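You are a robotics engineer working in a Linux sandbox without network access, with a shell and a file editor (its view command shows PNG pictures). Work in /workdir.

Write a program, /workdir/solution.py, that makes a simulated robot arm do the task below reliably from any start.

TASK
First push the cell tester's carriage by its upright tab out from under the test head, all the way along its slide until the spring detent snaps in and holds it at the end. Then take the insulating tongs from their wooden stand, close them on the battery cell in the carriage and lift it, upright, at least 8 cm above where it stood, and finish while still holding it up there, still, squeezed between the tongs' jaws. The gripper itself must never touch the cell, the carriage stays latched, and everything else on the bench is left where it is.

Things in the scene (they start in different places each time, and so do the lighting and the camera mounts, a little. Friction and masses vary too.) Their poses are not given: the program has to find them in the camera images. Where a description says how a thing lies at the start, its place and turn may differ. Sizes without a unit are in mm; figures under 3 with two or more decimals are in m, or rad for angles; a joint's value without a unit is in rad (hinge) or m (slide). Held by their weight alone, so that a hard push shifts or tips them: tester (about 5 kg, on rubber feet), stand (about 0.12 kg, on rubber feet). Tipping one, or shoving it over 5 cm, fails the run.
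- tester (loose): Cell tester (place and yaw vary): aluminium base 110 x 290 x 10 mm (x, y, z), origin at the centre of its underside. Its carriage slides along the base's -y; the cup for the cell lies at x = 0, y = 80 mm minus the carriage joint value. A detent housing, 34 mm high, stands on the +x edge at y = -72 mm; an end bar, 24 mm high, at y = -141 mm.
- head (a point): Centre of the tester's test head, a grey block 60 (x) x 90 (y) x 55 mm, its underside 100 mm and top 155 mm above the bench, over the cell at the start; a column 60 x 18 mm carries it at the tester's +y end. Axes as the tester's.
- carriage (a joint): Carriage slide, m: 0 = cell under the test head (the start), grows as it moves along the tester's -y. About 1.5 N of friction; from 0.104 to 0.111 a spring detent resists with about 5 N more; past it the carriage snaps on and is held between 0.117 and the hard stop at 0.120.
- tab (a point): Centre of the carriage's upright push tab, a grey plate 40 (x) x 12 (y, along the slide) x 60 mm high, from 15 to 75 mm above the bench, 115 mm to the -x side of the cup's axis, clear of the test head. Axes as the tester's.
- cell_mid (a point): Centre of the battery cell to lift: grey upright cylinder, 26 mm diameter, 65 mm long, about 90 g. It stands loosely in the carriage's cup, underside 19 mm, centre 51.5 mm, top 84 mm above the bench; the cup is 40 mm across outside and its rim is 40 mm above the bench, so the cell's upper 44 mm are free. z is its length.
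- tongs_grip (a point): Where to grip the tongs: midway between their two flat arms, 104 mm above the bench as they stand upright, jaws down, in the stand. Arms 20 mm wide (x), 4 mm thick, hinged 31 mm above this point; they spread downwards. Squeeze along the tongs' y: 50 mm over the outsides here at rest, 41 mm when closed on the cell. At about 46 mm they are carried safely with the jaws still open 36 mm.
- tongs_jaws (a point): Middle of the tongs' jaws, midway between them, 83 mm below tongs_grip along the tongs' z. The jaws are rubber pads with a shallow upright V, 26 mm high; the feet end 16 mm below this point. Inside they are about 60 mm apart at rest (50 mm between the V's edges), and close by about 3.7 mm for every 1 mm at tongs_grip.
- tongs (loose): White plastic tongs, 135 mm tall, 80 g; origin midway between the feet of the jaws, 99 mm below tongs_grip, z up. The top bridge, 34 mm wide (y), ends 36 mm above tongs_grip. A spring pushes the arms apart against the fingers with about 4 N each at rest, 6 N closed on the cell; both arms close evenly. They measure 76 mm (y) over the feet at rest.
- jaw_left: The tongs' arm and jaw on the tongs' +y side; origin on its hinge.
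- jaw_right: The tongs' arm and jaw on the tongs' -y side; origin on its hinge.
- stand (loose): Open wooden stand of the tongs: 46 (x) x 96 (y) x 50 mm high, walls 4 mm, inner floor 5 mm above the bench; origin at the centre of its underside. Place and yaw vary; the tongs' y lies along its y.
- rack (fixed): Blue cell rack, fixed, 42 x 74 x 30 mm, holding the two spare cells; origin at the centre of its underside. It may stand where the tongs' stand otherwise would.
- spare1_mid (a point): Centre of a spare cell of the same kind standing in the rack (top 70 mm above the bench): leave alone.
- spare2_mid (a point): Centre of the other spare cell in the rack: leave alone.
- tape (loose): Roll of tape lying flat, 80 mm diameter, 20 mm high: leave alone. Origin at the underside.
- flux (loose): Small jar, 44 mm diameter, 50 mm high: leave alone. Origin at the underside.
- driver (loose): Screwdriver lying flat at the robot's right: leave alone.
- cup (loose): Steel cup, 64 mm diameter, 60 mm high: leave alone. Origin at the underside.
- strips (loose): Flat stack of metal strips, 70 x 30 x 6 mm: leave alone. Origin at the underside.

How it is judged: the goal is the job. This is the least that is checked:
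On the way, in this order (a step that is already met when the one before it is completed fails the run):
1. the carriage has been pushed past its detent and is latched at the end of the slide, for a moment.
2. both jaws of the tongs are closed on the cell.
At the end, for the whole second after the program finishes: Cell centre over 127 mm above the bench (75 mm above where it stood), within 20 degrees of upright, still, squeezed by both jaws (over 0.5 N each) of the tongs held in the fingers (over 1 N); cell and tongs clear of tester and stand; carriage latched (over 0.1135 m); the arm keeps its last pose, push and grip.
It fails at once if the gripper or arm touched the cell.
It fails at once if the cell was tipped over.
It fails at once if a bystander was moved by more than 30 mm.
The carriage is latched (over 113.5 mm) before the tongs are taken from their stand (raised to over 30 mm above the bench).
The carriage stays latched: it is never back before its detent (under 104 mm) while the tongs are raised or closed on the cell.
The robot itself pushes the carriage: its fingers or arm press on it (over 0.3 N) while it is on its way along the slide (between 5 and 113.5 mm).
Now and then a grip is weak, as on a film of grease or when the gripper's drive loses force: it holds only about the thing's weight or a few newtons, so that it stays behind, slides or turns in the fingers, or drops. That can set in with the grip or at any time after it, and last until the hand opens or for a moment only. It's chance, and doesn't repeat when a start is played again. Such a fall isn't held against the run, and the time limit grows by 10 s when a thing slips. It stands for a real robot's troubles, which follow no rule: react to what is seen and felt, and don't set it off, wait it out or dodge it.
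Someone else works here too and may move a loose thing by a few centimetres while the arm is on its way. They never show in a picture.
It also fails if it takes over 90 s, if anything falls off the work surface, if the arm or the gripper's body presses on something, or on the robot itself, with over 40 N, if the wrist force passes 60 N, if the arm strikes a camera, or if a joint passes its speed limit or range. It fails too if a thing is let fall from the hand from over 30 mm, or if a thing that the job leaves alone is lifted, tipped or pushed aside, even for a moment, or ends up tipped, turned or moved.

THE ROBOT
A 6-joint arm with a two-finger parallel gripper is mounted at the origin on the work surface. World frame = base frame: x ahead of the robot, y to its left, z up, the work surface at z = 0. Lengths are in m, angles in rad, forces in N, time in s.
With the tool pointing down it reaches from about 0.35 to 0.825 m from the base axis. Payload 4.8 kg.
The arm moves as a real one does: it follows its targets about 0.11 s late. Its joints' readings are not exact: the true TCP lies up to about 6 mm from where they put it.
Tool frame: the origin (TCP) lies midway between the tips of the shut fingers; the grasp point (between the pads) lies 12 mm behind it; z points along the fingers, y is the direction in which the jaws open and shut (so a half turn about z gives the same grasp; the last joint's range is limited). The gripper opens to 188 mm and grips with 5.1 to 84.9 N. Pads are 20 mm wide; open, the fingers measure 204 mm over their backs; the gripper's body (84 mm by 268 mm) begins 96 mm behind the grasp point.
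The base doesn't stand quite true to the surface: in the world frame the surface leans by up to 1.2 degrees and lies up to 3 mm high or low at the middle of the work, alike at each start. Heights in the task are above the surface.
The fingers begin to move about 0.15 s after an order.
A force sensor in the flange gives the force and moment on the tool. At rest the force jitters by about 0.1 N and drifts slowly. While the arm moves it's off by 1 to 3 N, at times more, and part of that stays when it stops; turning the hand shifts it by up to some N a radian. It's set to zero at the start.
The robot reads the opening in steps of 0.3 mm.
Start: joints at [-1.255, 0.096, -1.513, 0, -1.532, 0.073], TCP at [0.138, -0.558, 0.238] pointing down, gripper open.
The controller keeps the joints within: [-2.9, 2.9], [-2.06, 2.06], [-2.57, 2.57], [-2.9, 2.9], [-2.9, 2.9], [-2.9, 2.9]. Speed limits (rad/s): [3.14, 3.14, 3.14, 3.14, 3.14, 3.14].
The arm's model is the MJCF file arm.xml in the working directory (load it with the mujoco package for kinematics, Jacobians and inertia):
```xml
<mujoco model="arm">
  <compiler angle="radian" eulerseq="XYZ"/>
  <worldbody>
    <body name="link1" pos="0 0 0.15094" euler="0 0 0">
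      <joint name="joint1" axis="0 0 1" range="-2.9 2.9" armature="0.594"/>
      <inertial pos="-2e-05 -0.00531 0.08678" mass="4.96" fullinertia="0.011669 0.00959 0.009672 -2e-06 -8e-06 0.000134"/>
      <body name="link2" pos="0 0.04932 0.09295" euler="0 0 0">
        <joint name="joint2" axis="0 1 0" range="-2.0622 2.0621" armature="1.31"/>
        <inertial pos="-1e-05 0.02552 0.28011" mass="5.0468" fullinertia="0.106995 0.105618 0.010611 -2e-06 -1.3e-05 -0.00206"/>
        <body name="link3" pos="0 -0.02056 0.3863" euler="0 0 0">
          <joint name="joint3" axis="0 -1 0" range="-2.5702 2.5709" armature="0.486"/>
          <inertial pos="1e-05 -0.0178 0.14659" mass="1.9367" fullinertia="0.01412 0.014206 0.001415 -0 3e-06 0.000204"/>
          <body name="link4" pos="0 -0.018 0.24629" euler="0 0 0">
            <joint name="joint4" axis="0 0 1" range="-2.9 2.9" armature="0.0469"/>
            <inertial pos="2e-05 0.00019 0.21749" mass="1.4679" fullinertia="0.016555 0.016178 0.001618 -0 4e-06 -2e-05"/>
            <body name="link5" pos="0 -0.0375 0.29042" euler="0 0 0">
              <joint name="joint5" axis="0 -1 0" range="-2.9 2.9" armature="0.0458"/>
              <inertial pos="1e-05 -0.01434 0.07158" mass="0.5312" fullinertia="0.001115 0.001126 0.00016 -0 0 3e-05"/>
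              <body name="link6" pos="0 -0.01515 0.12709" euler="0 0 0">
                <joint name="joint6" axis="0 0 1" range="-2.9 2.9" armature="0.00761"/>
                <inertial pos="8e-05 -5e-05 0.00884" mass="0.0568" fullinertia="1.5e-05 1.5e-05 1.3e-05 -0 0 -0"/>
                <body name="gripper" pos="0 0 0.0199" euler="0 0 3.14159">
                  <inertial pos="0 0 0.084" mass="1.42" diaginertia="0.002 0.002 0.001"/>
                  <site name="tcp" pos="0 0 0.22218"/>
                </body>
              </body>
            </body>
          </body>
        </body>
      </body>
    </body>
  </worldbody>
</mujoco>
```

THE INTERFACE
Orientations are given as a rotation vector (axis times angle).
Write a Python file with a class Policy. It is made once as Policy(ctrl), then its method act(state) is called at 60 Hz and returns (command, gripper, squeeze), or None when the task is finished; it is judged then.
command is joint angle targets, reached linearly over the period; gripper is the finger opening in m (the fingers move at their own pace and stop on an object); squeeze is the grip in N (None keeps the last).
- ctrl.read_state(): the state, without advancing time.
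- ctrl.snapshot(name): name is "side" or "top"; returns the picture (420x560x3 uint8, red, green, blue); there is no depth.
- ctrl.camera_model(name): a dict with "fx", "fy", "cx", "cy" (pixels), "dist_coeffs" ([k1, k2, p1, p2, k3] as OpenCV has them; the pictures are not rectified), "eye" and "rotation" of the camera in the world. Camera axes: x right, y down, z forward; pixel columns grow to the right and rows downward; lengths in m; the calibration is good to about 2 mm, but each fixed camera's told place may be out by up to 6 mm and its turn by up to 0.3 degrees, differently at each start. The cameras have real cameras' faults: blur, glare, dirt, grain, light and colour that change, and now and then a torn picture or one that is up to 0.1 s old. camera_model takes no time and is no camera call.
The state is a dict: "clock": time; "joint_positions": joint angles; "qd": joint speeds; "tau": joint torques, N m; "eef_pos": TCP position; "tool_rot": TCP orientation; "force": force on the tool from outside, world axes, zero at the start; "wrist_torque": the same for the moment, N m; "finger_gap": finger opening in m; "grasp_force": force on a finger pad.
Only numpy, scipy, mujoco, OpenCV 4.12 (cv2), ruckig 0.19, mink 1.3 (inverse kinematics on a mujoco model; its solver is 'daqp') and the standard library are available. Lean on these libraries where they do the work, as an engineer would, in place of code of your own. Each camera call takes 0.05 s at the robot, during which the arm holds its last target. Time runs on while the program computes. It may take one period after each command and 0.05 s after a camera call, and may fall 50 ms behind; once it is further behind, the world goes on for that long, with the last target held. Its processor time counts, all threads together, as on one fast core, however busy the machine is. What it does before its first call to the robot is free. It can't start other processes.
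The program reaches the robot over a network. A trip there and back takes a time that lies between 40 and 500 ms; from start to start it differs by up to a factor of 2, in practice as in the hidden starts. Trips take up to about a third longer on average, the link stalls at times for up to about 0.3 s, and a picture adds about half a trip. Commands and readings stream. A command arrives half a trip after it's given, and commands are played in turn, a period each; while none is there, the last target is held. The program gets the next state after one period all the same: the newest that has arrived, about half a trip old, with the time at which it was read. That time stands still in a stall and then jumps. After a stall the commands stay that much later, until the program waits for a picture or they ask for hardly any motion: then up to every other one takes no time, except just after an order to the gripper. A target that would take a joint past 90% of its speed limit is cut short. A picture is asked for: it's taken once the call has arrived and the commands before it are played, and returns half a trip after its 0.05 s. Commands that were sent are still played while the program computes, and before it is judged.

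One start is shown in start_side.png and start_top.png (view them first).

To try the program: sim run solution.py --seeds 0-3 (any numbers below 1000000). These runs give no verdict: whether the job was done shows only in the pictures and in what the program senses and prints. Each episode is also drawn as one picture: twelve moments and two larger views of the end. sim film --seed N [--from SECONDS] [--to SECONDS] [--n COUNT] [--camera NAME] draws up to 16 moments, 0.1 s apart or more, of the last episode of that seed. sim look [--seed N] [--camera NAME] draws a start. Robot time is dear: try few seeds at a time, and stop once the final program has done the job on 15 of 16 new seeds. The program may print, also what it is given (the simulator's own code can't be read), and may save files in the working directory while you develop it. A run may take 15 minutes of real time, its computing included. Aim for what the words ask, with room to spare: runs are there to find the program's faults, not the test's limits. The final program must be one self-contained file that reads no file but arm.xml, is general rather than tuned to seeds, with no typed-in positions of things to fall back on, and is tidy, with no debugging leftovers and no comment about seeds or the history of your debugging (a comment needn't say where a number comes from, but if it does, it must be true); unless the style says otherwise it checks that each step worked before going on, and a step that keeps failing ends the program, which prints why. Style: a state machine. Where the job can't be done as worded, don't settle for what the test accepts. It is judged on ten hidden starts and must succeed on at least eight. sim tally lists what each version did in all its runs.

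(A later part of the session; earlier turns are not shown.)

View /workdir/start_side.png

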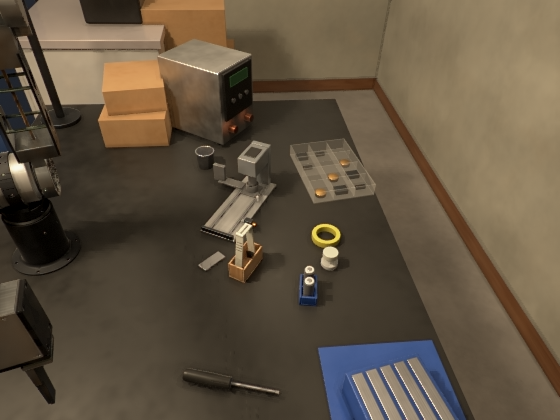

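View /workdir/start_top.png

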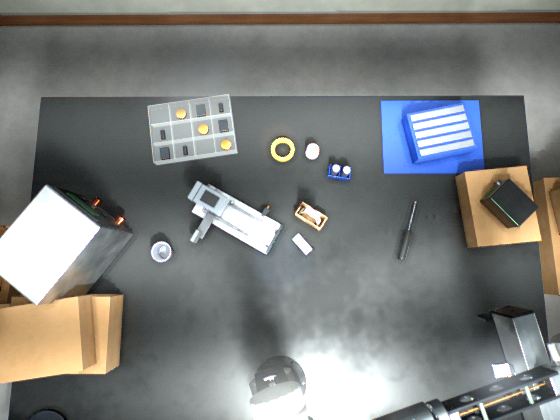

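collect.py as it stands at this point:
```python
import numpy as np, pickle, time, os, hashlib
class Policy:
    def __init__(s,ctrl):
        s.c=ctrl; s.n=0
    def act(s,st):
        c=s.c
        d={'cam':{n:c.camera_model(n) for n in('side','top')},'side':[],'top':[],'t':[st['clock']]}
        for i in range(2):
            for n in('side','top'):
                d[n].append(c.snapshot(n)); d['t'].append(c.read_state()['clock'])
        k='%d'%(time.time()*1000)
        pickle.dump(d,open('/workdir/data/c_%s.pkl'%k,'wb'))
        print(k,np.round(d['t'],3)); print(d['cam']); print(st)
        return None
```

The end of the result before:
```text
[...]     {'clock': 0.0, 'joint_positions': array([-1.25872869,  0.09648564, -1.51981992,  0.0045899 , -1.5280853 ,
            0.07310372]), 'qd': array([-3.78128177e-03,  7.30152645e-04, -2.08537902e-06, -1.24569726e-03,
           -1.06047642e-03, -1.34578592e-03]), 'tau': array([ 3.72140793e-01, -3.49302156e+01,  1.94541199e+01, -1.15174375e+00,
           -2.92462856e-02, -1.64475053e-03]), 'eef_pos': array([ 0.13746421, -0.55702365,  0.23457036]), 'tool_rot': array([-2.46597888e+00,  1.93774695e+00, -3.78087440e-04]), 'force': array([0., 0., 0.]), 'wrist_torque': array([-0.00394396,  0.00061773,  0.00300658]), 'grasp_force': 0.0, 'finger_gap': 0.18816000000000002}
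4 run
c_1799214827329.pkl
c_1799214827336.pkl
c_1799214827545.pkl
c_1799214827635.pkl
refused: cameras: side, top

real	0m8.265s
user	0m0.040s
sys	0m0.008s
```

```bash
cd /workdir; cd data; mv c_1799214827329.pkl s0.pkl; mv c_1799214827545.pkl s1.pkl; mv c_1799214827635.pkl s2.pkl; mv c_1799214827336.pkl s3.pkl; cd ..
sed -i "s/k='%d'%(time.time()\*1000)/k=hashlib.md5(d['cam']['side']['eye'].tobytes()).hexdigest()[:8]/; s/; print(d\['cam'\]); print(st)//" collect.py
sim run collect.py --seeds 4-21 > /tmp/o; python - <<'E'
import re,os
t=open('/tmp/o').read()
for s,k,r in re.findall(r'seed (\d+):.*?printed:\s+(\w+) (\[.*?\])',t,re.S):
    os.rename(f'data/c_{k}.pkl',f'data/s{s}.pkl'); print(s,r)
E
ls pics | tail -5
python - <<'E'
import pickle,cv2,numpy as np
ims=[]
for s,(x,y) in ((1,(180,120)),(6,(190,140)),(15,(180,140)),(19,(190,140))):
    d=pickle.load(open(f'/workdir/data/s{s}.pkl','rb'))
    a=np.mean(d['side'],0).astype(np.uint8)[y:y+120,x:x+120,::-1]
    ims.append(cv2.resize(a,None,fx=8,fy=8,interpolation=cv2.INTER_CUBIC))
cv2.imwrite('/workdir/z.png',np.vstack([np.hstack(ims[:2]),np.hstack(ims[2:])]))
E
```

View /workdir/z.png

```text
4 [0.    0.142 0.342 0.533 0.733]
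5 [0.    0.167 0.383 0.608 0.833]
6 [0.    0.167 0.4   0.625 0.85 ]
7 [0.    0.225 0.533 0.833 1.142]
8 [0.    0.183 0.433 0.683 0.933]
9 [0.    0.233 0.533 0.85  1.167]
10 [0.    0.158 0.358 0.567 0.775]
11 [0.    0.233 0.55  0.867 1.183]
12 [0.    0.208 0.483 0.767 1.05 ]
13 [0.    0.158 0.375 0.592 0.8  ]
14 [0.    0.217 0.517 0.825 1.125]
15 [0.    0.175 0.408 0.642 0.883]
16 [0.    0.217 0.525 0.808 1.108]
17 [0.    0.183 0.425 0.658 0.9  ]
18 [0.    0.192 0.45  0.708 0.967]
19 [0.    0.192 0.45  0.7   0.958]
20 [0.    0.15  0.358 0.558 0.758]
21 [0.    0.183 0.417 0.658 0.908]
look_5.png
look_6.png
look_7.png
look_8.png
look_9.png
```

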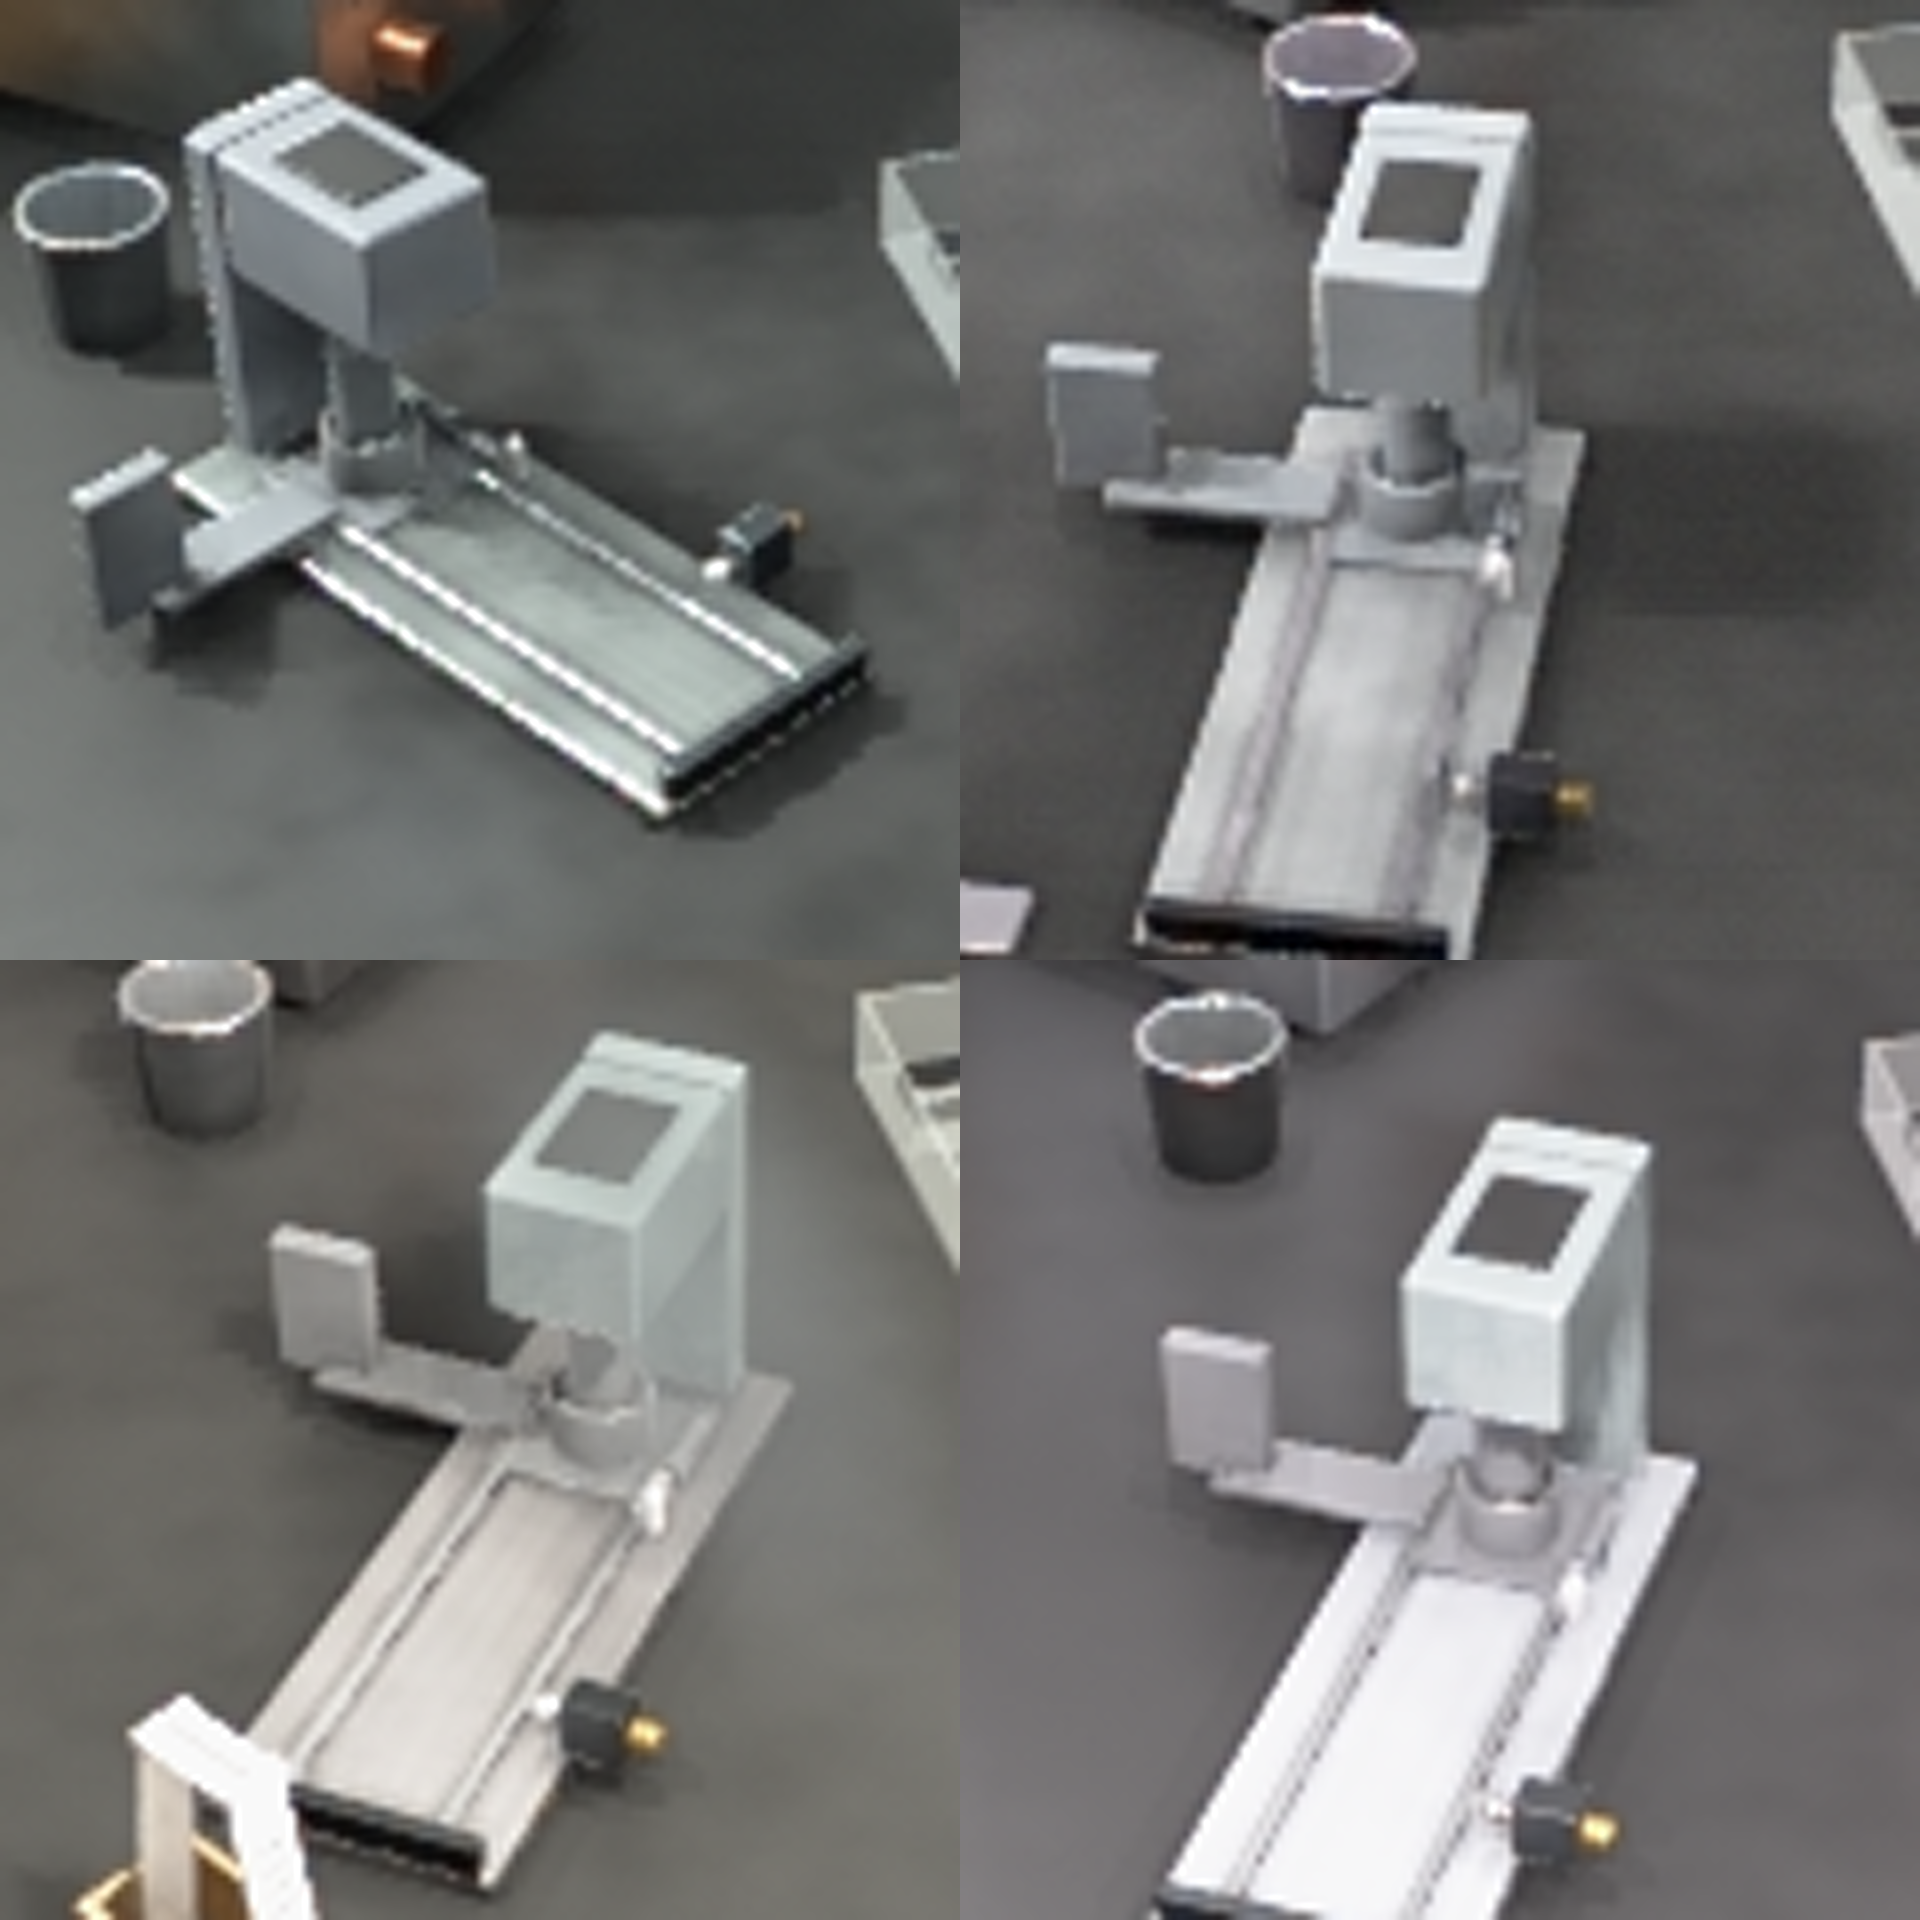

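```bash
cd /workdir; cat > v0.py <<'E'
import numpy as np, cv2, pickle
from scipy.spatial.transform import Rotation as Rot
def load(s):
    d=pickle.load(open(f'/workdir/data/s{s}.pkl','rb')); return d
class Camera:
    def __init__(s,m):
        s.K=np.array([[m['fx'],0,m['cx']],[0,m['fy'],m['cy']],[0,0,1.]]); s.d=np.array(m['dist_coeffs'],float)
        s.eye=np.array(m['eye']); s.R=Rot.from_rotvec(m['rotation']).as_matrix()
    def project(s,P):
        c=(P.reshape(-1,3)-s.eye)@s.R
        return cv2.projectPoints(c,np.zeros(3),np.zeros(3),s.K,s.d)[0].reshape(P.shape[:-1]+(2,))
def rz(a): 
    c,s=np.cos(a),np.sin(a); return np.array([[c,-s,0],[s,c,0],[0,0,1]])
STEP=0.004
X0,X1,Y0,Y1=0.15,1.0,-0.6,0.6
def ortho(cam,ch,z):
    xs=np.arange(X0,X1,STEP);ys=np.arange(Y0,Y1,STEP)
    G=np.stack(np.meshgrid(xs,ys,[z],indexing='ij'),-1)[:,:,0]
    uv=cam.project(G).astype(np.float32)
    o=cv2.remap(cv2.GaussianBlur(ch,(0,0),0.7),uv,None,cv2.INTER_LINEAR,borderMode=cv2.BORDER_REPLICATE)
    o=cv2.GaussianBlur(o,(0,0),0.8)
    gx,gy=np.gradient(o); m=np.hypot(gx,gy); e=3*np.median(m)+0.5
    return np.stack([gx,gy],-1)/(m+e)[...,None]
def rect(cx,cy,sx,sy,sign,sides='xXyY',step=0.012):
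    out=[]
    for sd in sides:
        k='xy'.index(sd.lower()); sg=1 if sd.isupper() else -1
        h=np.array([sx,sy])/2; n=max(2,int(2*h[1-k]/step))
        for t in (np.arange(n)+.5)/n*2-1:
            p=np.array([cx,cy],float); p[k]+=sg*h[k]; p[1-k]+=t*h[1-k]; nn=np.zeros(2); nn[k]=-sg*sign
            out.append(np.r_[p,nn])
    return np.array(out)
def search(cams,chs,planes,yaws):
    maps=[sum(ortho(c,chs[i][kind],z) for i,c in enumerate(cams)) for z,kind,_ in planes]
    M=int(0.165/STEP); H,W=maps[0].shape[:2]; best=np.full((H-2*M,W-2*M),-1e9,np.float32); arg=np.zeros_like(best)
    for a in yaws:
        R=rz(a)[:2,:2]; acc=np.zeros_like(best)
        for mp,(z,_,pts) in zip(maps,planes):
            cache={}
            for (i,j),p in zip(np.rint(pts[:,:2]@R.T/STEP).astype(int)+M,pts):
                k=tuple(p[2:])
                if k not in cache: cache[k]=(mp@(R@p[2:])).astype(np.float32)
                acc+=cache[k][i:i+best.shape[0],j:j+best.shape[1]]
        u=acc>best; best[u]=acc[u]; arg[u]=a
    best/=sum(len(p[2]) for p in planes)
    out=[]
    for k in range(3):
        i,j=np.unravel_index(best.argmax(),best.shape)
        out.append((X0+(i+M)*STEP,Y0+(j+M)*STEP,arg[i,j],best[i,j])); best[max(0,i-8):i+9,max(0,j-8):j+9]=-1
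    return np.array(out)
TP=[(0.008,0,rect(0,0,.11,.28,1,'xX')),(0.155,0,np.vstack([rect(0,.089,.06,.108,1),rect(0,.08,.036,.05,-1,step=.007)]))]
SP=[(0.05,1,rect(0,0,.046,.096,1,step=.007)),(0.135,0,rect(0,0,.02,.04,1,step=.007))]
if __name__=='__main__':
    import time; res={}
    for s in range(22):
        d=load(s); cams=[Camera(d['cam'][n]) for n in('side','top')]
        chs=[]
        for n in('side','top'):
            a=np.mean(d[n],0).astype(np.float32); chs.append([a.mean(2),a[...,0]-a[...,2]])
        t=time.time()
        T=search(cams,chs,TP,np.radians(np.arange(-180,180,3))); S=search(cams,chs,SP,np.radians(np.arange(-90,90,6)))
        res[s]=(T[0],S[0])
        print(s,T[0].round(3),T[1,3].round(2),S[0].round(3),S[1,3].round(2),round(time.time()-t,2))
    pickle.dump(res,open('coarse.pkl','wb'))
E
python v0.py
```

```text
0 [ 0.542  0.204 -0.524  1.33 ] 0.83 [ 0.506 -0.12   0.524  1.077] 0.83 0.75
1 [0.514 0.22  0.628 1.077] 0.72 [ 0.534 -0.16   0.419  1.015] 0.71 0.76
2 [ 0.506  0.14  -0.524  1.362] 0.85 [ 0.534 -0.156  0.     0.892] 0.58 0.67
3 [0.614 0.064 0.209 1.453] 0.97 [ 0.594 -0.24  -0.419  1.2  ] 0.71 0.64
4 [ 0.562  0.1   -0.471  1.511] 1.06 [ 0.41  -0.128  0.105  1.228] 0.61 0.69
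5 [0.546 0.224 0.105 1.313] 0.73 [ 0.514 -0.288  0.524  1.17 ] 0.74 0.75
6 [ 0.498  0.064 -0.209  1.381] 0.88 [ 0.674 -0.196  0.209  0.87 ] 0.62 0.65
7 [0.57  0.28  0.052 1.487] 0.93 [ 0.474 -0.104 -0.105  1.246] 0.74 0.68
8 [0.614 0.064 0.105 1.414] 1.07 [ 0.554 -0.272 -0.314  1.082] 0.7 0.7
9 [0.546 0.164 0.    0.849] 0.52 [ 0.622 -0.32  -0.314  0.902] 0.6 0.69
10 [ 0.562  0.196 -0.471  1.385] 0.88 [ 0.67  -0.096  0.838  1.091] 0.87 0.67
11 [ 0.454  0.216 -0.157  1.056] 0.63 [ 0.538 -0.1    0.     1.347] 0.97 0.69
12 [ 0.574  0.16  -0.105  1.266] 0.88 [ 0.63  -0.16  -0.524  1.012] 0.75 0.72
13 [ 0.534  0.176 -0.157  1.163] 0.75 [ 0.538 -0.096  0.     1.021] 0.59 0.78
14 [0.526 0.212 0.209 1.327] 0.98 [ 0.494 -0.28  -0.209  1.047] 0.69 0.76
15 [ 0.53   0.1   -0.524  1.457] 0.99 [ 0.426 -0.104  0.733  1.063] 0.73 0.76
16 [ 0.558  0.08  -0.052  1.471] 1.02 [ 0.59  -0.204 -0.105  0.945] 0.8 0.7
17 [ 0.506  0.036 -0.628  1.342] 0.82 [ 0.63  -0.204 -0.209  1.139] 0.66 0.74
18 [ 0.55   0.12  -0.471  1.246] 0.84 [ 0.514 -0.276 -0.105  0.978] 0.7 0.71
19 [ 0.51   0.064 -0.367  1.57 ] 1.03 [ 0.538 -0.308  0.524  0.978] 0.81 0.7
20 [0.542 0.096 0.262 1.525] 1.09 [ 0.43  -0.324 -0.314  1.204] 0.8 0.72
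21 [ 0.514  0.172 -0.367  1.152] 0.83 [ 0.47  -0.068  0.     0.955] 0.59 0.72
```

```bash
cd /workdir; python - <<'E'
from v0 import *
res=pickle.load(open('coarse.pkl','rb'))
for n,f in (('side','z.png'),('top','z2.png')):
  ims=[]
  for s in (0,1,3,5,7,8,10,12,14,15,19,20):
    d=load(s); c=Camera(d['cam'][n]); S=res[s][1]
    u,v=c.project(np.array([[S[0],S[1],.065]]))[0].astype(int)
    a=np.mean(d[n],0).astype(np.uint8)[v-36:v+36,u-28:u+28,::-1]
    ims.append(cv2.resize(a,None,fx=6,fy=6,interpolation=cv2.INTER_LANCZOS4))
  cv2.imwrite(f,np.vstack([np.hstack(ims[:6]),np.hstack(ims[6:])]))
cv2.imwrite('z.png',np.vstack([cv2.imread('z.png'),cv2.imread('z2.png')]))
E
```

View /workdir/z.png

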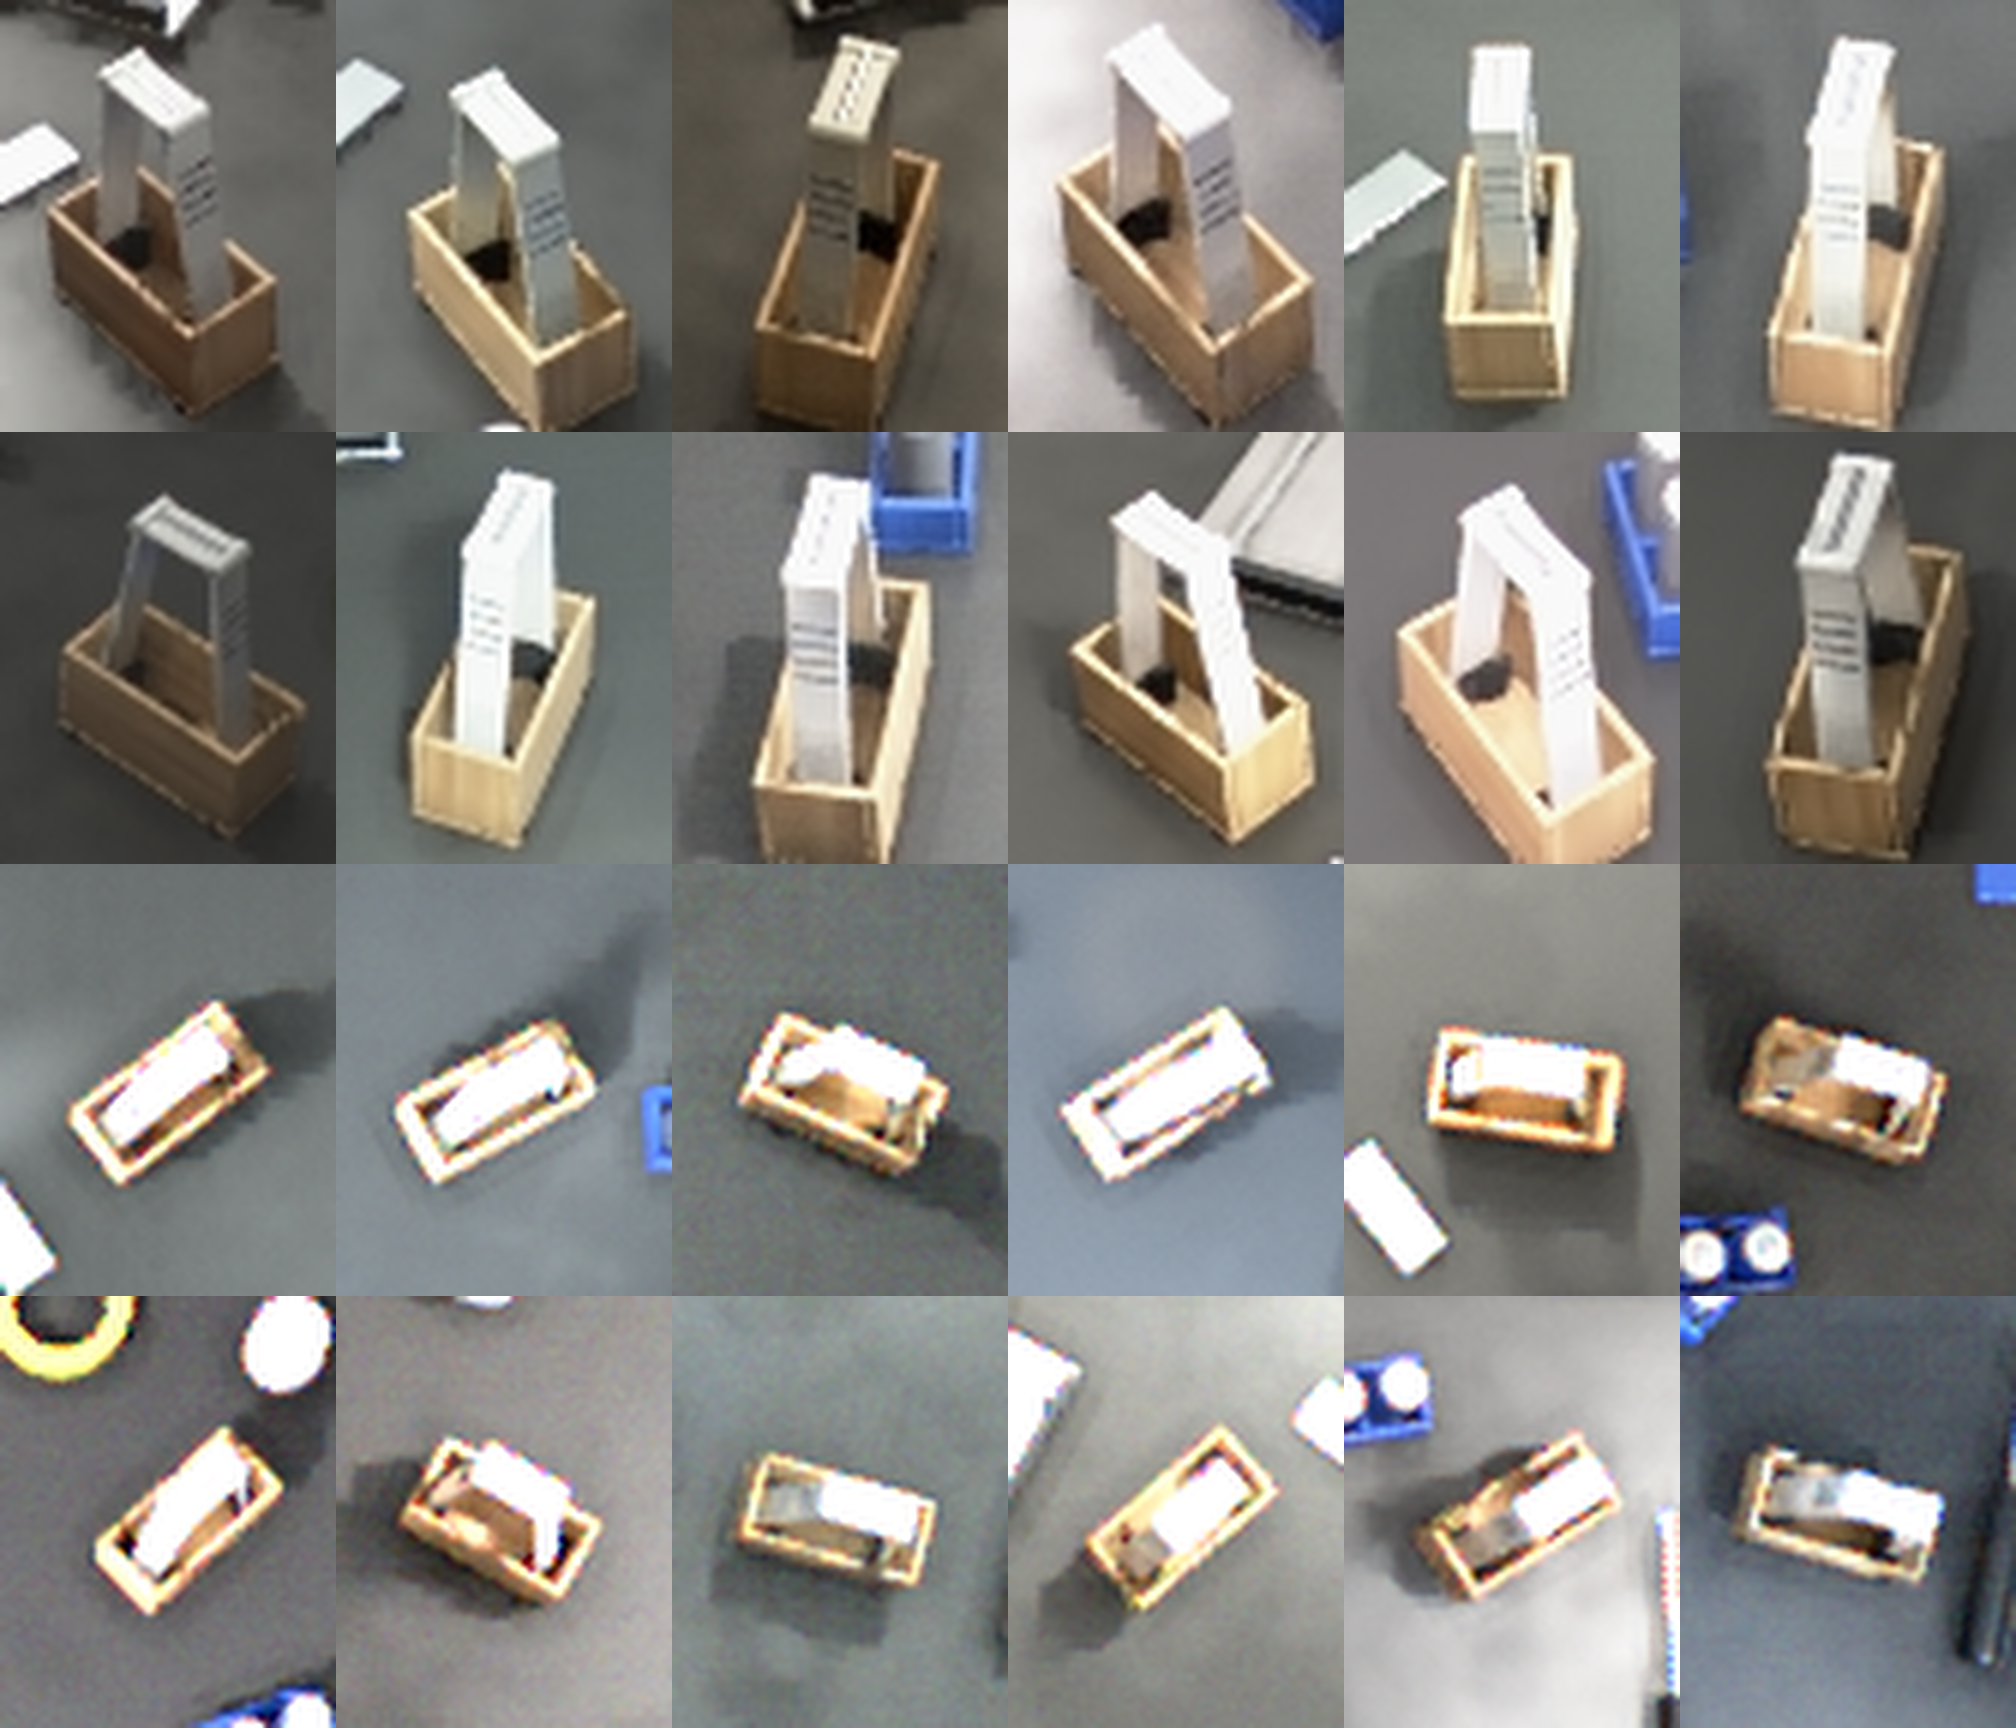

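```bash
cd /workdir; cat > v1.py <<'E'
from v0 import *
import itertools
MM=1e-3
def rx(a): return Rot.from_rotvec([a,0,0]).as_matrix()
class Shape:
    def __init__(s,boxes,mix,spacing=0.008,lines=(),plain=()):
        s.boxes=[(np.array(b[0])*MM,np.array(b[1])*MM/2,rx(b[2] if len(b)>2 else 0)) for b in list(boxes)+list(plain)]
        s.mix=np.array(mix,np.float32)
        segs=[np.array(l)*MM for l in lines]
        for c,h,R in s.boxes[:len(boxes)]:
            for k in range(3):
                for sg in itertools.product((-1,1),repeat=2):
                    segs.append(np.array([c+R@(h*np.insert(sg,k,e)) for e in(-1,1)]))
        P=[];T=[]
        for a,b in segs:
            L=np.linalg.norm(b-a); n=int(round(L/spacing))
            if L<0.0105: continue
            for t in (np.arange(n)+.5)/n: P.append(a+t*(b-a)); T.append((b-a)/L)
        s.P=np.array(P); s.T=np.array(T)
def hidden(P,eye,parts):
    out=np.zeros(len(P),bool)
    for sh,R,t in parts:
        for c,h,Rb in sh.boxes:
            M=R@Rb; o=(P-t-R@c)@M; d=(eye-P)@M+1e-12
            a,b=(-h+2e-4-o)/d,(h-2e-4-o)/d
            lo,hi=np.minimum(a,b).max(1),np.maximum(a,b).min(1)
            out|=(hi>np.maximum(lo,0))
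    return out
def loop(cx,cy,sx,sy,z):
    c=[(cx+a*sx/2,cy+b*sy/2,z) for a,b in((-1,-1),(1,-1),(1,1),(-1,1))]
    return [(c[i],c[i-1]) for i in range(4)]
GREY=[[1/3],[1/3],[1/3]]
def points(parts):
    return np.vstack([sh.P@R.T+t for sh,R,t in parts]),np.vstack([sh.T@R.T for sh,R,t in parts])
def fit(views,place,p0,sig,shift_sig=0.3,reach=(3,2,1.5,1,1,.8),occl=(),draw=None):
    """views: (cam,img,shift)"""
    p=np.array(p0,float); n=len(p); sh=np.array([v[2] for v in views],float)
    prior=np.r_[1/np.array(sig),np.ones(sh.size)/shift_sig]**2; x0=np.r_[p,sh.ravel()]; x=x0.copy()
    offs=np.arange(-7,7.01,.5); info=[]
    for r in reach:
        p=x[:n]; parts=place(p); P,T=points(parts)
        dP=[(points(place(p+1e-4*e))[0]-P) for e in np.eye(n)]
        mix=np.concatenate([np.repeat(s.mix[None],len(s.P),0) for s,_,_ in parts])
        A=np.diag(prior); b=prior*(x0-x); info=[]
        for k,(cam,img,_) in enumerate(views):
            vis=~hidden(P,cam.eye,list(parts)+list(occl))
            if vis.sum()<3: info.append((0,0)); continue
            uvs=cam.project(np.stack([P[vis],P[vis]+T[vis]*1e-3]+[P[vis]+d[vis] for d in dP]))
            uv=uvs[0]; t=uvs[1]-uv; L=np.linalg.norm(t,axis=1); t/=L[:,None]; nr=t[:,::-1]*[1,-1]
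            J=np.zeros((len(uv),len(x))); J[:,:n]=np.einsum('kij,ij->ik',uvs[2:]-uv,nr)*1e4; J[:,n+2*k:n+2*k+2]=nr
            uv=uv+x[n+2*k:n+2*k+2]
            prof=np.mean([cv2.remap(img,(uv[:,None]+offs[:,None]*nr[:,None]+a*t[:,None]).astype(np.float32),None,cv2.INTER_CUBIC) for a in(-1,0,1)],0)
            prof=np.einsum('ijc,ick->ijk',prof,mix[vis])
            g=np.linalg.norm(prof[:,2:]-prof[:,:-2],axis=2); o=offs[2:-2]
            l,c,rr=g[:,:-2],g[:,1:-1],g[:,2:]
            s=np.where((c>=l)&(c>rr),c,0)**.7*np.exp(-o**2/(2*r*r))
            j=s.argmax(1); i=np.arange(len(j)); l,c,rr=l[i,j],c[i,j],rr[i,j]
            d=o[j]+.5*np.clip(.5*(l-rr)/(l-2*c+rr-1e-6),-.5,.5)
            noise=2+2*np.percentile(g,30)
            st=c*c/(c*c+noise**2)*np.minimum(1,L/L.max()*1.3)
            w=st/(1+(d/(.6*r))**2)**2/0.6**2
            A+=J.T@(J*w[:,None]); b+=J.T@(w*d)
            info.append((float((st*np.exp(-d*d/(2*.6**2))).mean()),int(vis.sum())))
            if draw is not None: draw[k]=(uv,nr,d,w)
        x+=np.linalg.solve(A,b)
    return x[:n],x[n:].reshape(-1,2),info,np.sqrt(np.diag(np.linalg.inv(A)))[:n]
LEAN=np.array([0.,0.,0.])
def on_bench(x,y,yaw,lean=None):
    h,a,b=LEAN if lean is None else lean
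    return Rot.from_rotvec([b,-a,0]).as_matrix()@rz(yaw),np.array([x,y,h+a*(x-.55)+b*y])
BASE=Shape([((0,0,5),(110,290,10)),((0,89,127.5),(60,108,55)),((0,134,55),(60,18,90)),((0,-141,17),(100,8,14))],GREY,lines=loop(0,80,36,50,155.3))
CAR=Shape([((-115,80,45),(40,12,60))],GREY,0.005)
WOOD=[[.75],[.0],[-.45]]
STAND=Shape([((0,0,25),(46,96,50))],WOOD,0.006)
STAND.boxes=Shape([((sx*21,0,25),(4,96,50)) for sx in(-1,1)]+[((0,sy*46,25),(46,4,50)) for sy in(-1,1)],GREY).boxes
TONGS=Shape([((0,s*27.8,67),(20,4,130),s*.13) for s in(-1,1)]+[((0,0,131),(20,44,8))],[[0],[.2],[.8]],0.006)
def prep(ims): return cv2.GaussianBlur(np.mean(ims,0).astype(np.float32),(0,0),0.5)
def overlay(img,dr,size=130,f=5):
    uv,nr,d,w=dr; c=((uv.min(0)+uv.max(0))/2-size/2).astype(int)
    a=cv2.resize(np.clip(img[c[1]:c[1]+size,c[0]:c[0]+size,::-1],0,255).astype(np.uint8),None,fx=f,fy=f,interpolation=cv2.INTER_CUBIC)
    for p,n,dd,ww in zip(uv,nr,d,w):
        q=(p-c+.5)*f-.5; cv2.circle(a,tuple(np.rint(q).astype(int)),1,(0,255,0) if ww>1 else (0,0,255),-1)
    return a
if __name__=='__main__':
    res=pickle.load(open('coarse.pkl','rb')); out={}; ims=[]
    for s in range(22):
        d=load(s); V=[(Camera(d['cam'][n]),prep(d[n]),(0,0)) for n in('side','top')]
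        def pt(p):
            R,t=on_bench(*p[:3]); return [(BASE,R,t),(CAR,R,t)]
        def ps(p):
            R,t=on_bench(*p[:3]); return [(STAND,R,t),(TONGS,R,t+[0,0,.005])]
        d1={};d2={}
        T,sh,inf,sd=fit(V,pt,res[s][0][:3],(.02,.02,.1),1.5,draw=d1)
        S,sh2,inf2,sd2=fit(V,ps,res[s][1][:3],(.02,.02,.2),1.5,draw=d2)
        print(s,T.round(4),sh.round(1).ravel(),np.round(inf,2)[:,0],S.round(4),sh2.round(1).ravel(),np.round(inf2,2)[:,0])
        out[s]=(T,sh,S,sh2)
        if s in(1,6,15): ims.append(np.hstack([overlay(V[0][1],d1[0]),overlay(V[1][1],d1[1]),overlay(V[0][1],d2[0],65,10)]))
    cv2.imwrite('z.png',np.vstack(ims)); pickle.dump(out,open('fine.pkl','wb'))
E
time python v1.py
```

View /workdir/z.png

```text
0 [ 0.5413  0.2104 -0.527 ] [-1.   2.   1.9  0.3] [0.47 0.51] [ 0.5041 -0.1169  0.5755] [-1.   0.   0.7 -0.4] [0.47 0.32]
1 [0.517  0.2273 0.6528] [-0.3  1.6  2.4  0.3] [0.47 0.52] [ 0.5309 -0.1618  0.4634] [ 1.5  0.8 -1.2  0.7] [0.56 0.38]
2 [ 0.5068  0.1467 -0.5244] [-0.3  0.9  2.1  0.1] [0.54 0.53] [ 0.5354 -0.1531  0.0609] [-0.5 -1.2  1.3 -0.3] [0.36 0.29]
3 [0.6211 0.075  0.2297] [-1.   3.2  3.9  1.7] [0.49 0.47] [ 0.5941 -0.2384 -0.4003] [ 0.6 -0.6  1.3  0.1] [0.61 0.35]
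4 [ 0.5621  0.1052 -0.4556] [-0.6  1.1  1.5  1.1] [0.47 0.53] [ 0.411  -0.129   0.1287] [-0.2 -0.3  0.1  0.5] [0.57 0.25]
5 [0.5464 0.227  0.1118] [-0.8  0.9  0.8  0.7] [0.56 0.4 ] [ 0.5151 -0.2831  0.5191] [-0.6 -0.8  1.3 -0.5] [0.51 0.36]
6 [ 0.4976  0.0713 -0.2036] [-0.   1.1  3.6  1.6] [0.52 0.38] [ 0.6745 -0.1944  0.1145] [ 0.5 -1.9  1.8  0.2] [0.46 0.29]
7 [0.5718 0.2869 0.051 ] [-1.6  1.3  2.   1.1] [0.51 0.4 ] [ 0.4749 -0.1027 -0.1016] [-0.3 -0.9  1.   0.1] [0.55 0.31]
8 [0.6112 0.0718 0.1084] [ 0.   2.5  1.7 -0.2] [0.57 0.51] [ 0.5536 -0.27   -0.2973] [ 0.2 -0.4  0.3 -0.5] [0.65 0.34]
9 [ 0.5462  0.1691 -0.0252] [-0.8  1.2  1.9 -0.9] [0.45 0.42] [ 0.6234 -0.318  -0.3177] [-0.7 -0.2  0.3 -0.2] [0.59 0.2 ]
10 [ 0.5674  0.2    -0.4454] [-1.9 -0.2  1.9  1.4] [0.47 0.53] [ 0.6693 -0.0979  0.8104] [ 1.3 -0.8  0.9  0.5] [0.54 0.29]
11 [ 0.4531  0.2179 -0.1528] [ 0.   0.  -0.4  1.8] [0.5  0.39] [ 0.5369 -0.0978 -0.0028] [ 0.4 -2.1  1.2  0.5] [0.72 0.22]
12 [ 0.5746  0.166  -0.0966] [-0.3  1.6  2.2 -0.4] [0.45 0.52] [ 0.6308 -0.1572 -0.5245] [-0.8 -0.6  0.3 -0.9] [0.65 0.3 ]
13 [ 0.5334  0.1821 -0.1527] [-0.3  1.3  1.4 -0.6] [0.42 0.56] [ 0.5362 -0.0946 -0.0521] [-0.7 -0.4  0.2 -1.9] [0.51 0.32]
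14 [0.5268 0.217  0.2064] [-0.8  1.7 -0.2  1.2] [0.48 0.49] [ 0.4919 -0.2815 -0.2632] [ 0.3 -0.5 -0.  -0.3] [0.61 0.34]
15 [ 0.534   0.1047 -0.5026] [-1.1  1.4  0.9  1.2] [0.5 0.4] [ 0.4274 -0.1038  0.7214] [-0.1 -0.3 -0.2 -0.2] [0.65 0.29]
16 [ 0.5615  0.0839 -0.0382] [-0.9  0.9  1.7  1.6] [0.51 0.47] [ 0.5911 -0.203  -0.1293] [ 0.4 -1.5  1.   0.9] [0.64 0.33]
17 [ 0.5065  0.0384 -0.6013] [0.1 1.4 0.5 1.3] [0.5  0.44] [ 0.6325 -0.2059 -0.1839] [ 0.1  0.2 -0.7  1.6] [0.74 0.36]
18 [ 0.55    0.1229 -0.4784] [-1.   0.3  0.9  0.4] [0.5  0.39] [ 0.5143 -0.2761 -0.1491] [-0.8 -1.2  0.6  0.1] [0.51 0.26]
19 [ 0.5115  0.0687 -0.3603] [-1.   1.1  0.8  0.6] [0.49 0.52] [ 0.5397 -0.3139  0.555 ] [-0.3  0.  -0.5 -0.4] [0.55 0.39]
20 [0.5429 0.1038 0.2841] [0.3 1.7 2.1 0.8] [0.48 0.43] [ 0.4336 -0.3218 -0.2884] [-0.4 -0.5  0.7  0.6] [0.35 0.38]
21 [ 0.5122  0.1784 -0.3634] [-0.1  0.7  3.1  0. ] [0.37 0.56] [ 0.4704 -0.0688  0.0804] [-1.   0.4 -1.2 -1.3] [0.63 0.32]

real	0m3.663s
user	0m3.668s
sys	0m0.245s
```

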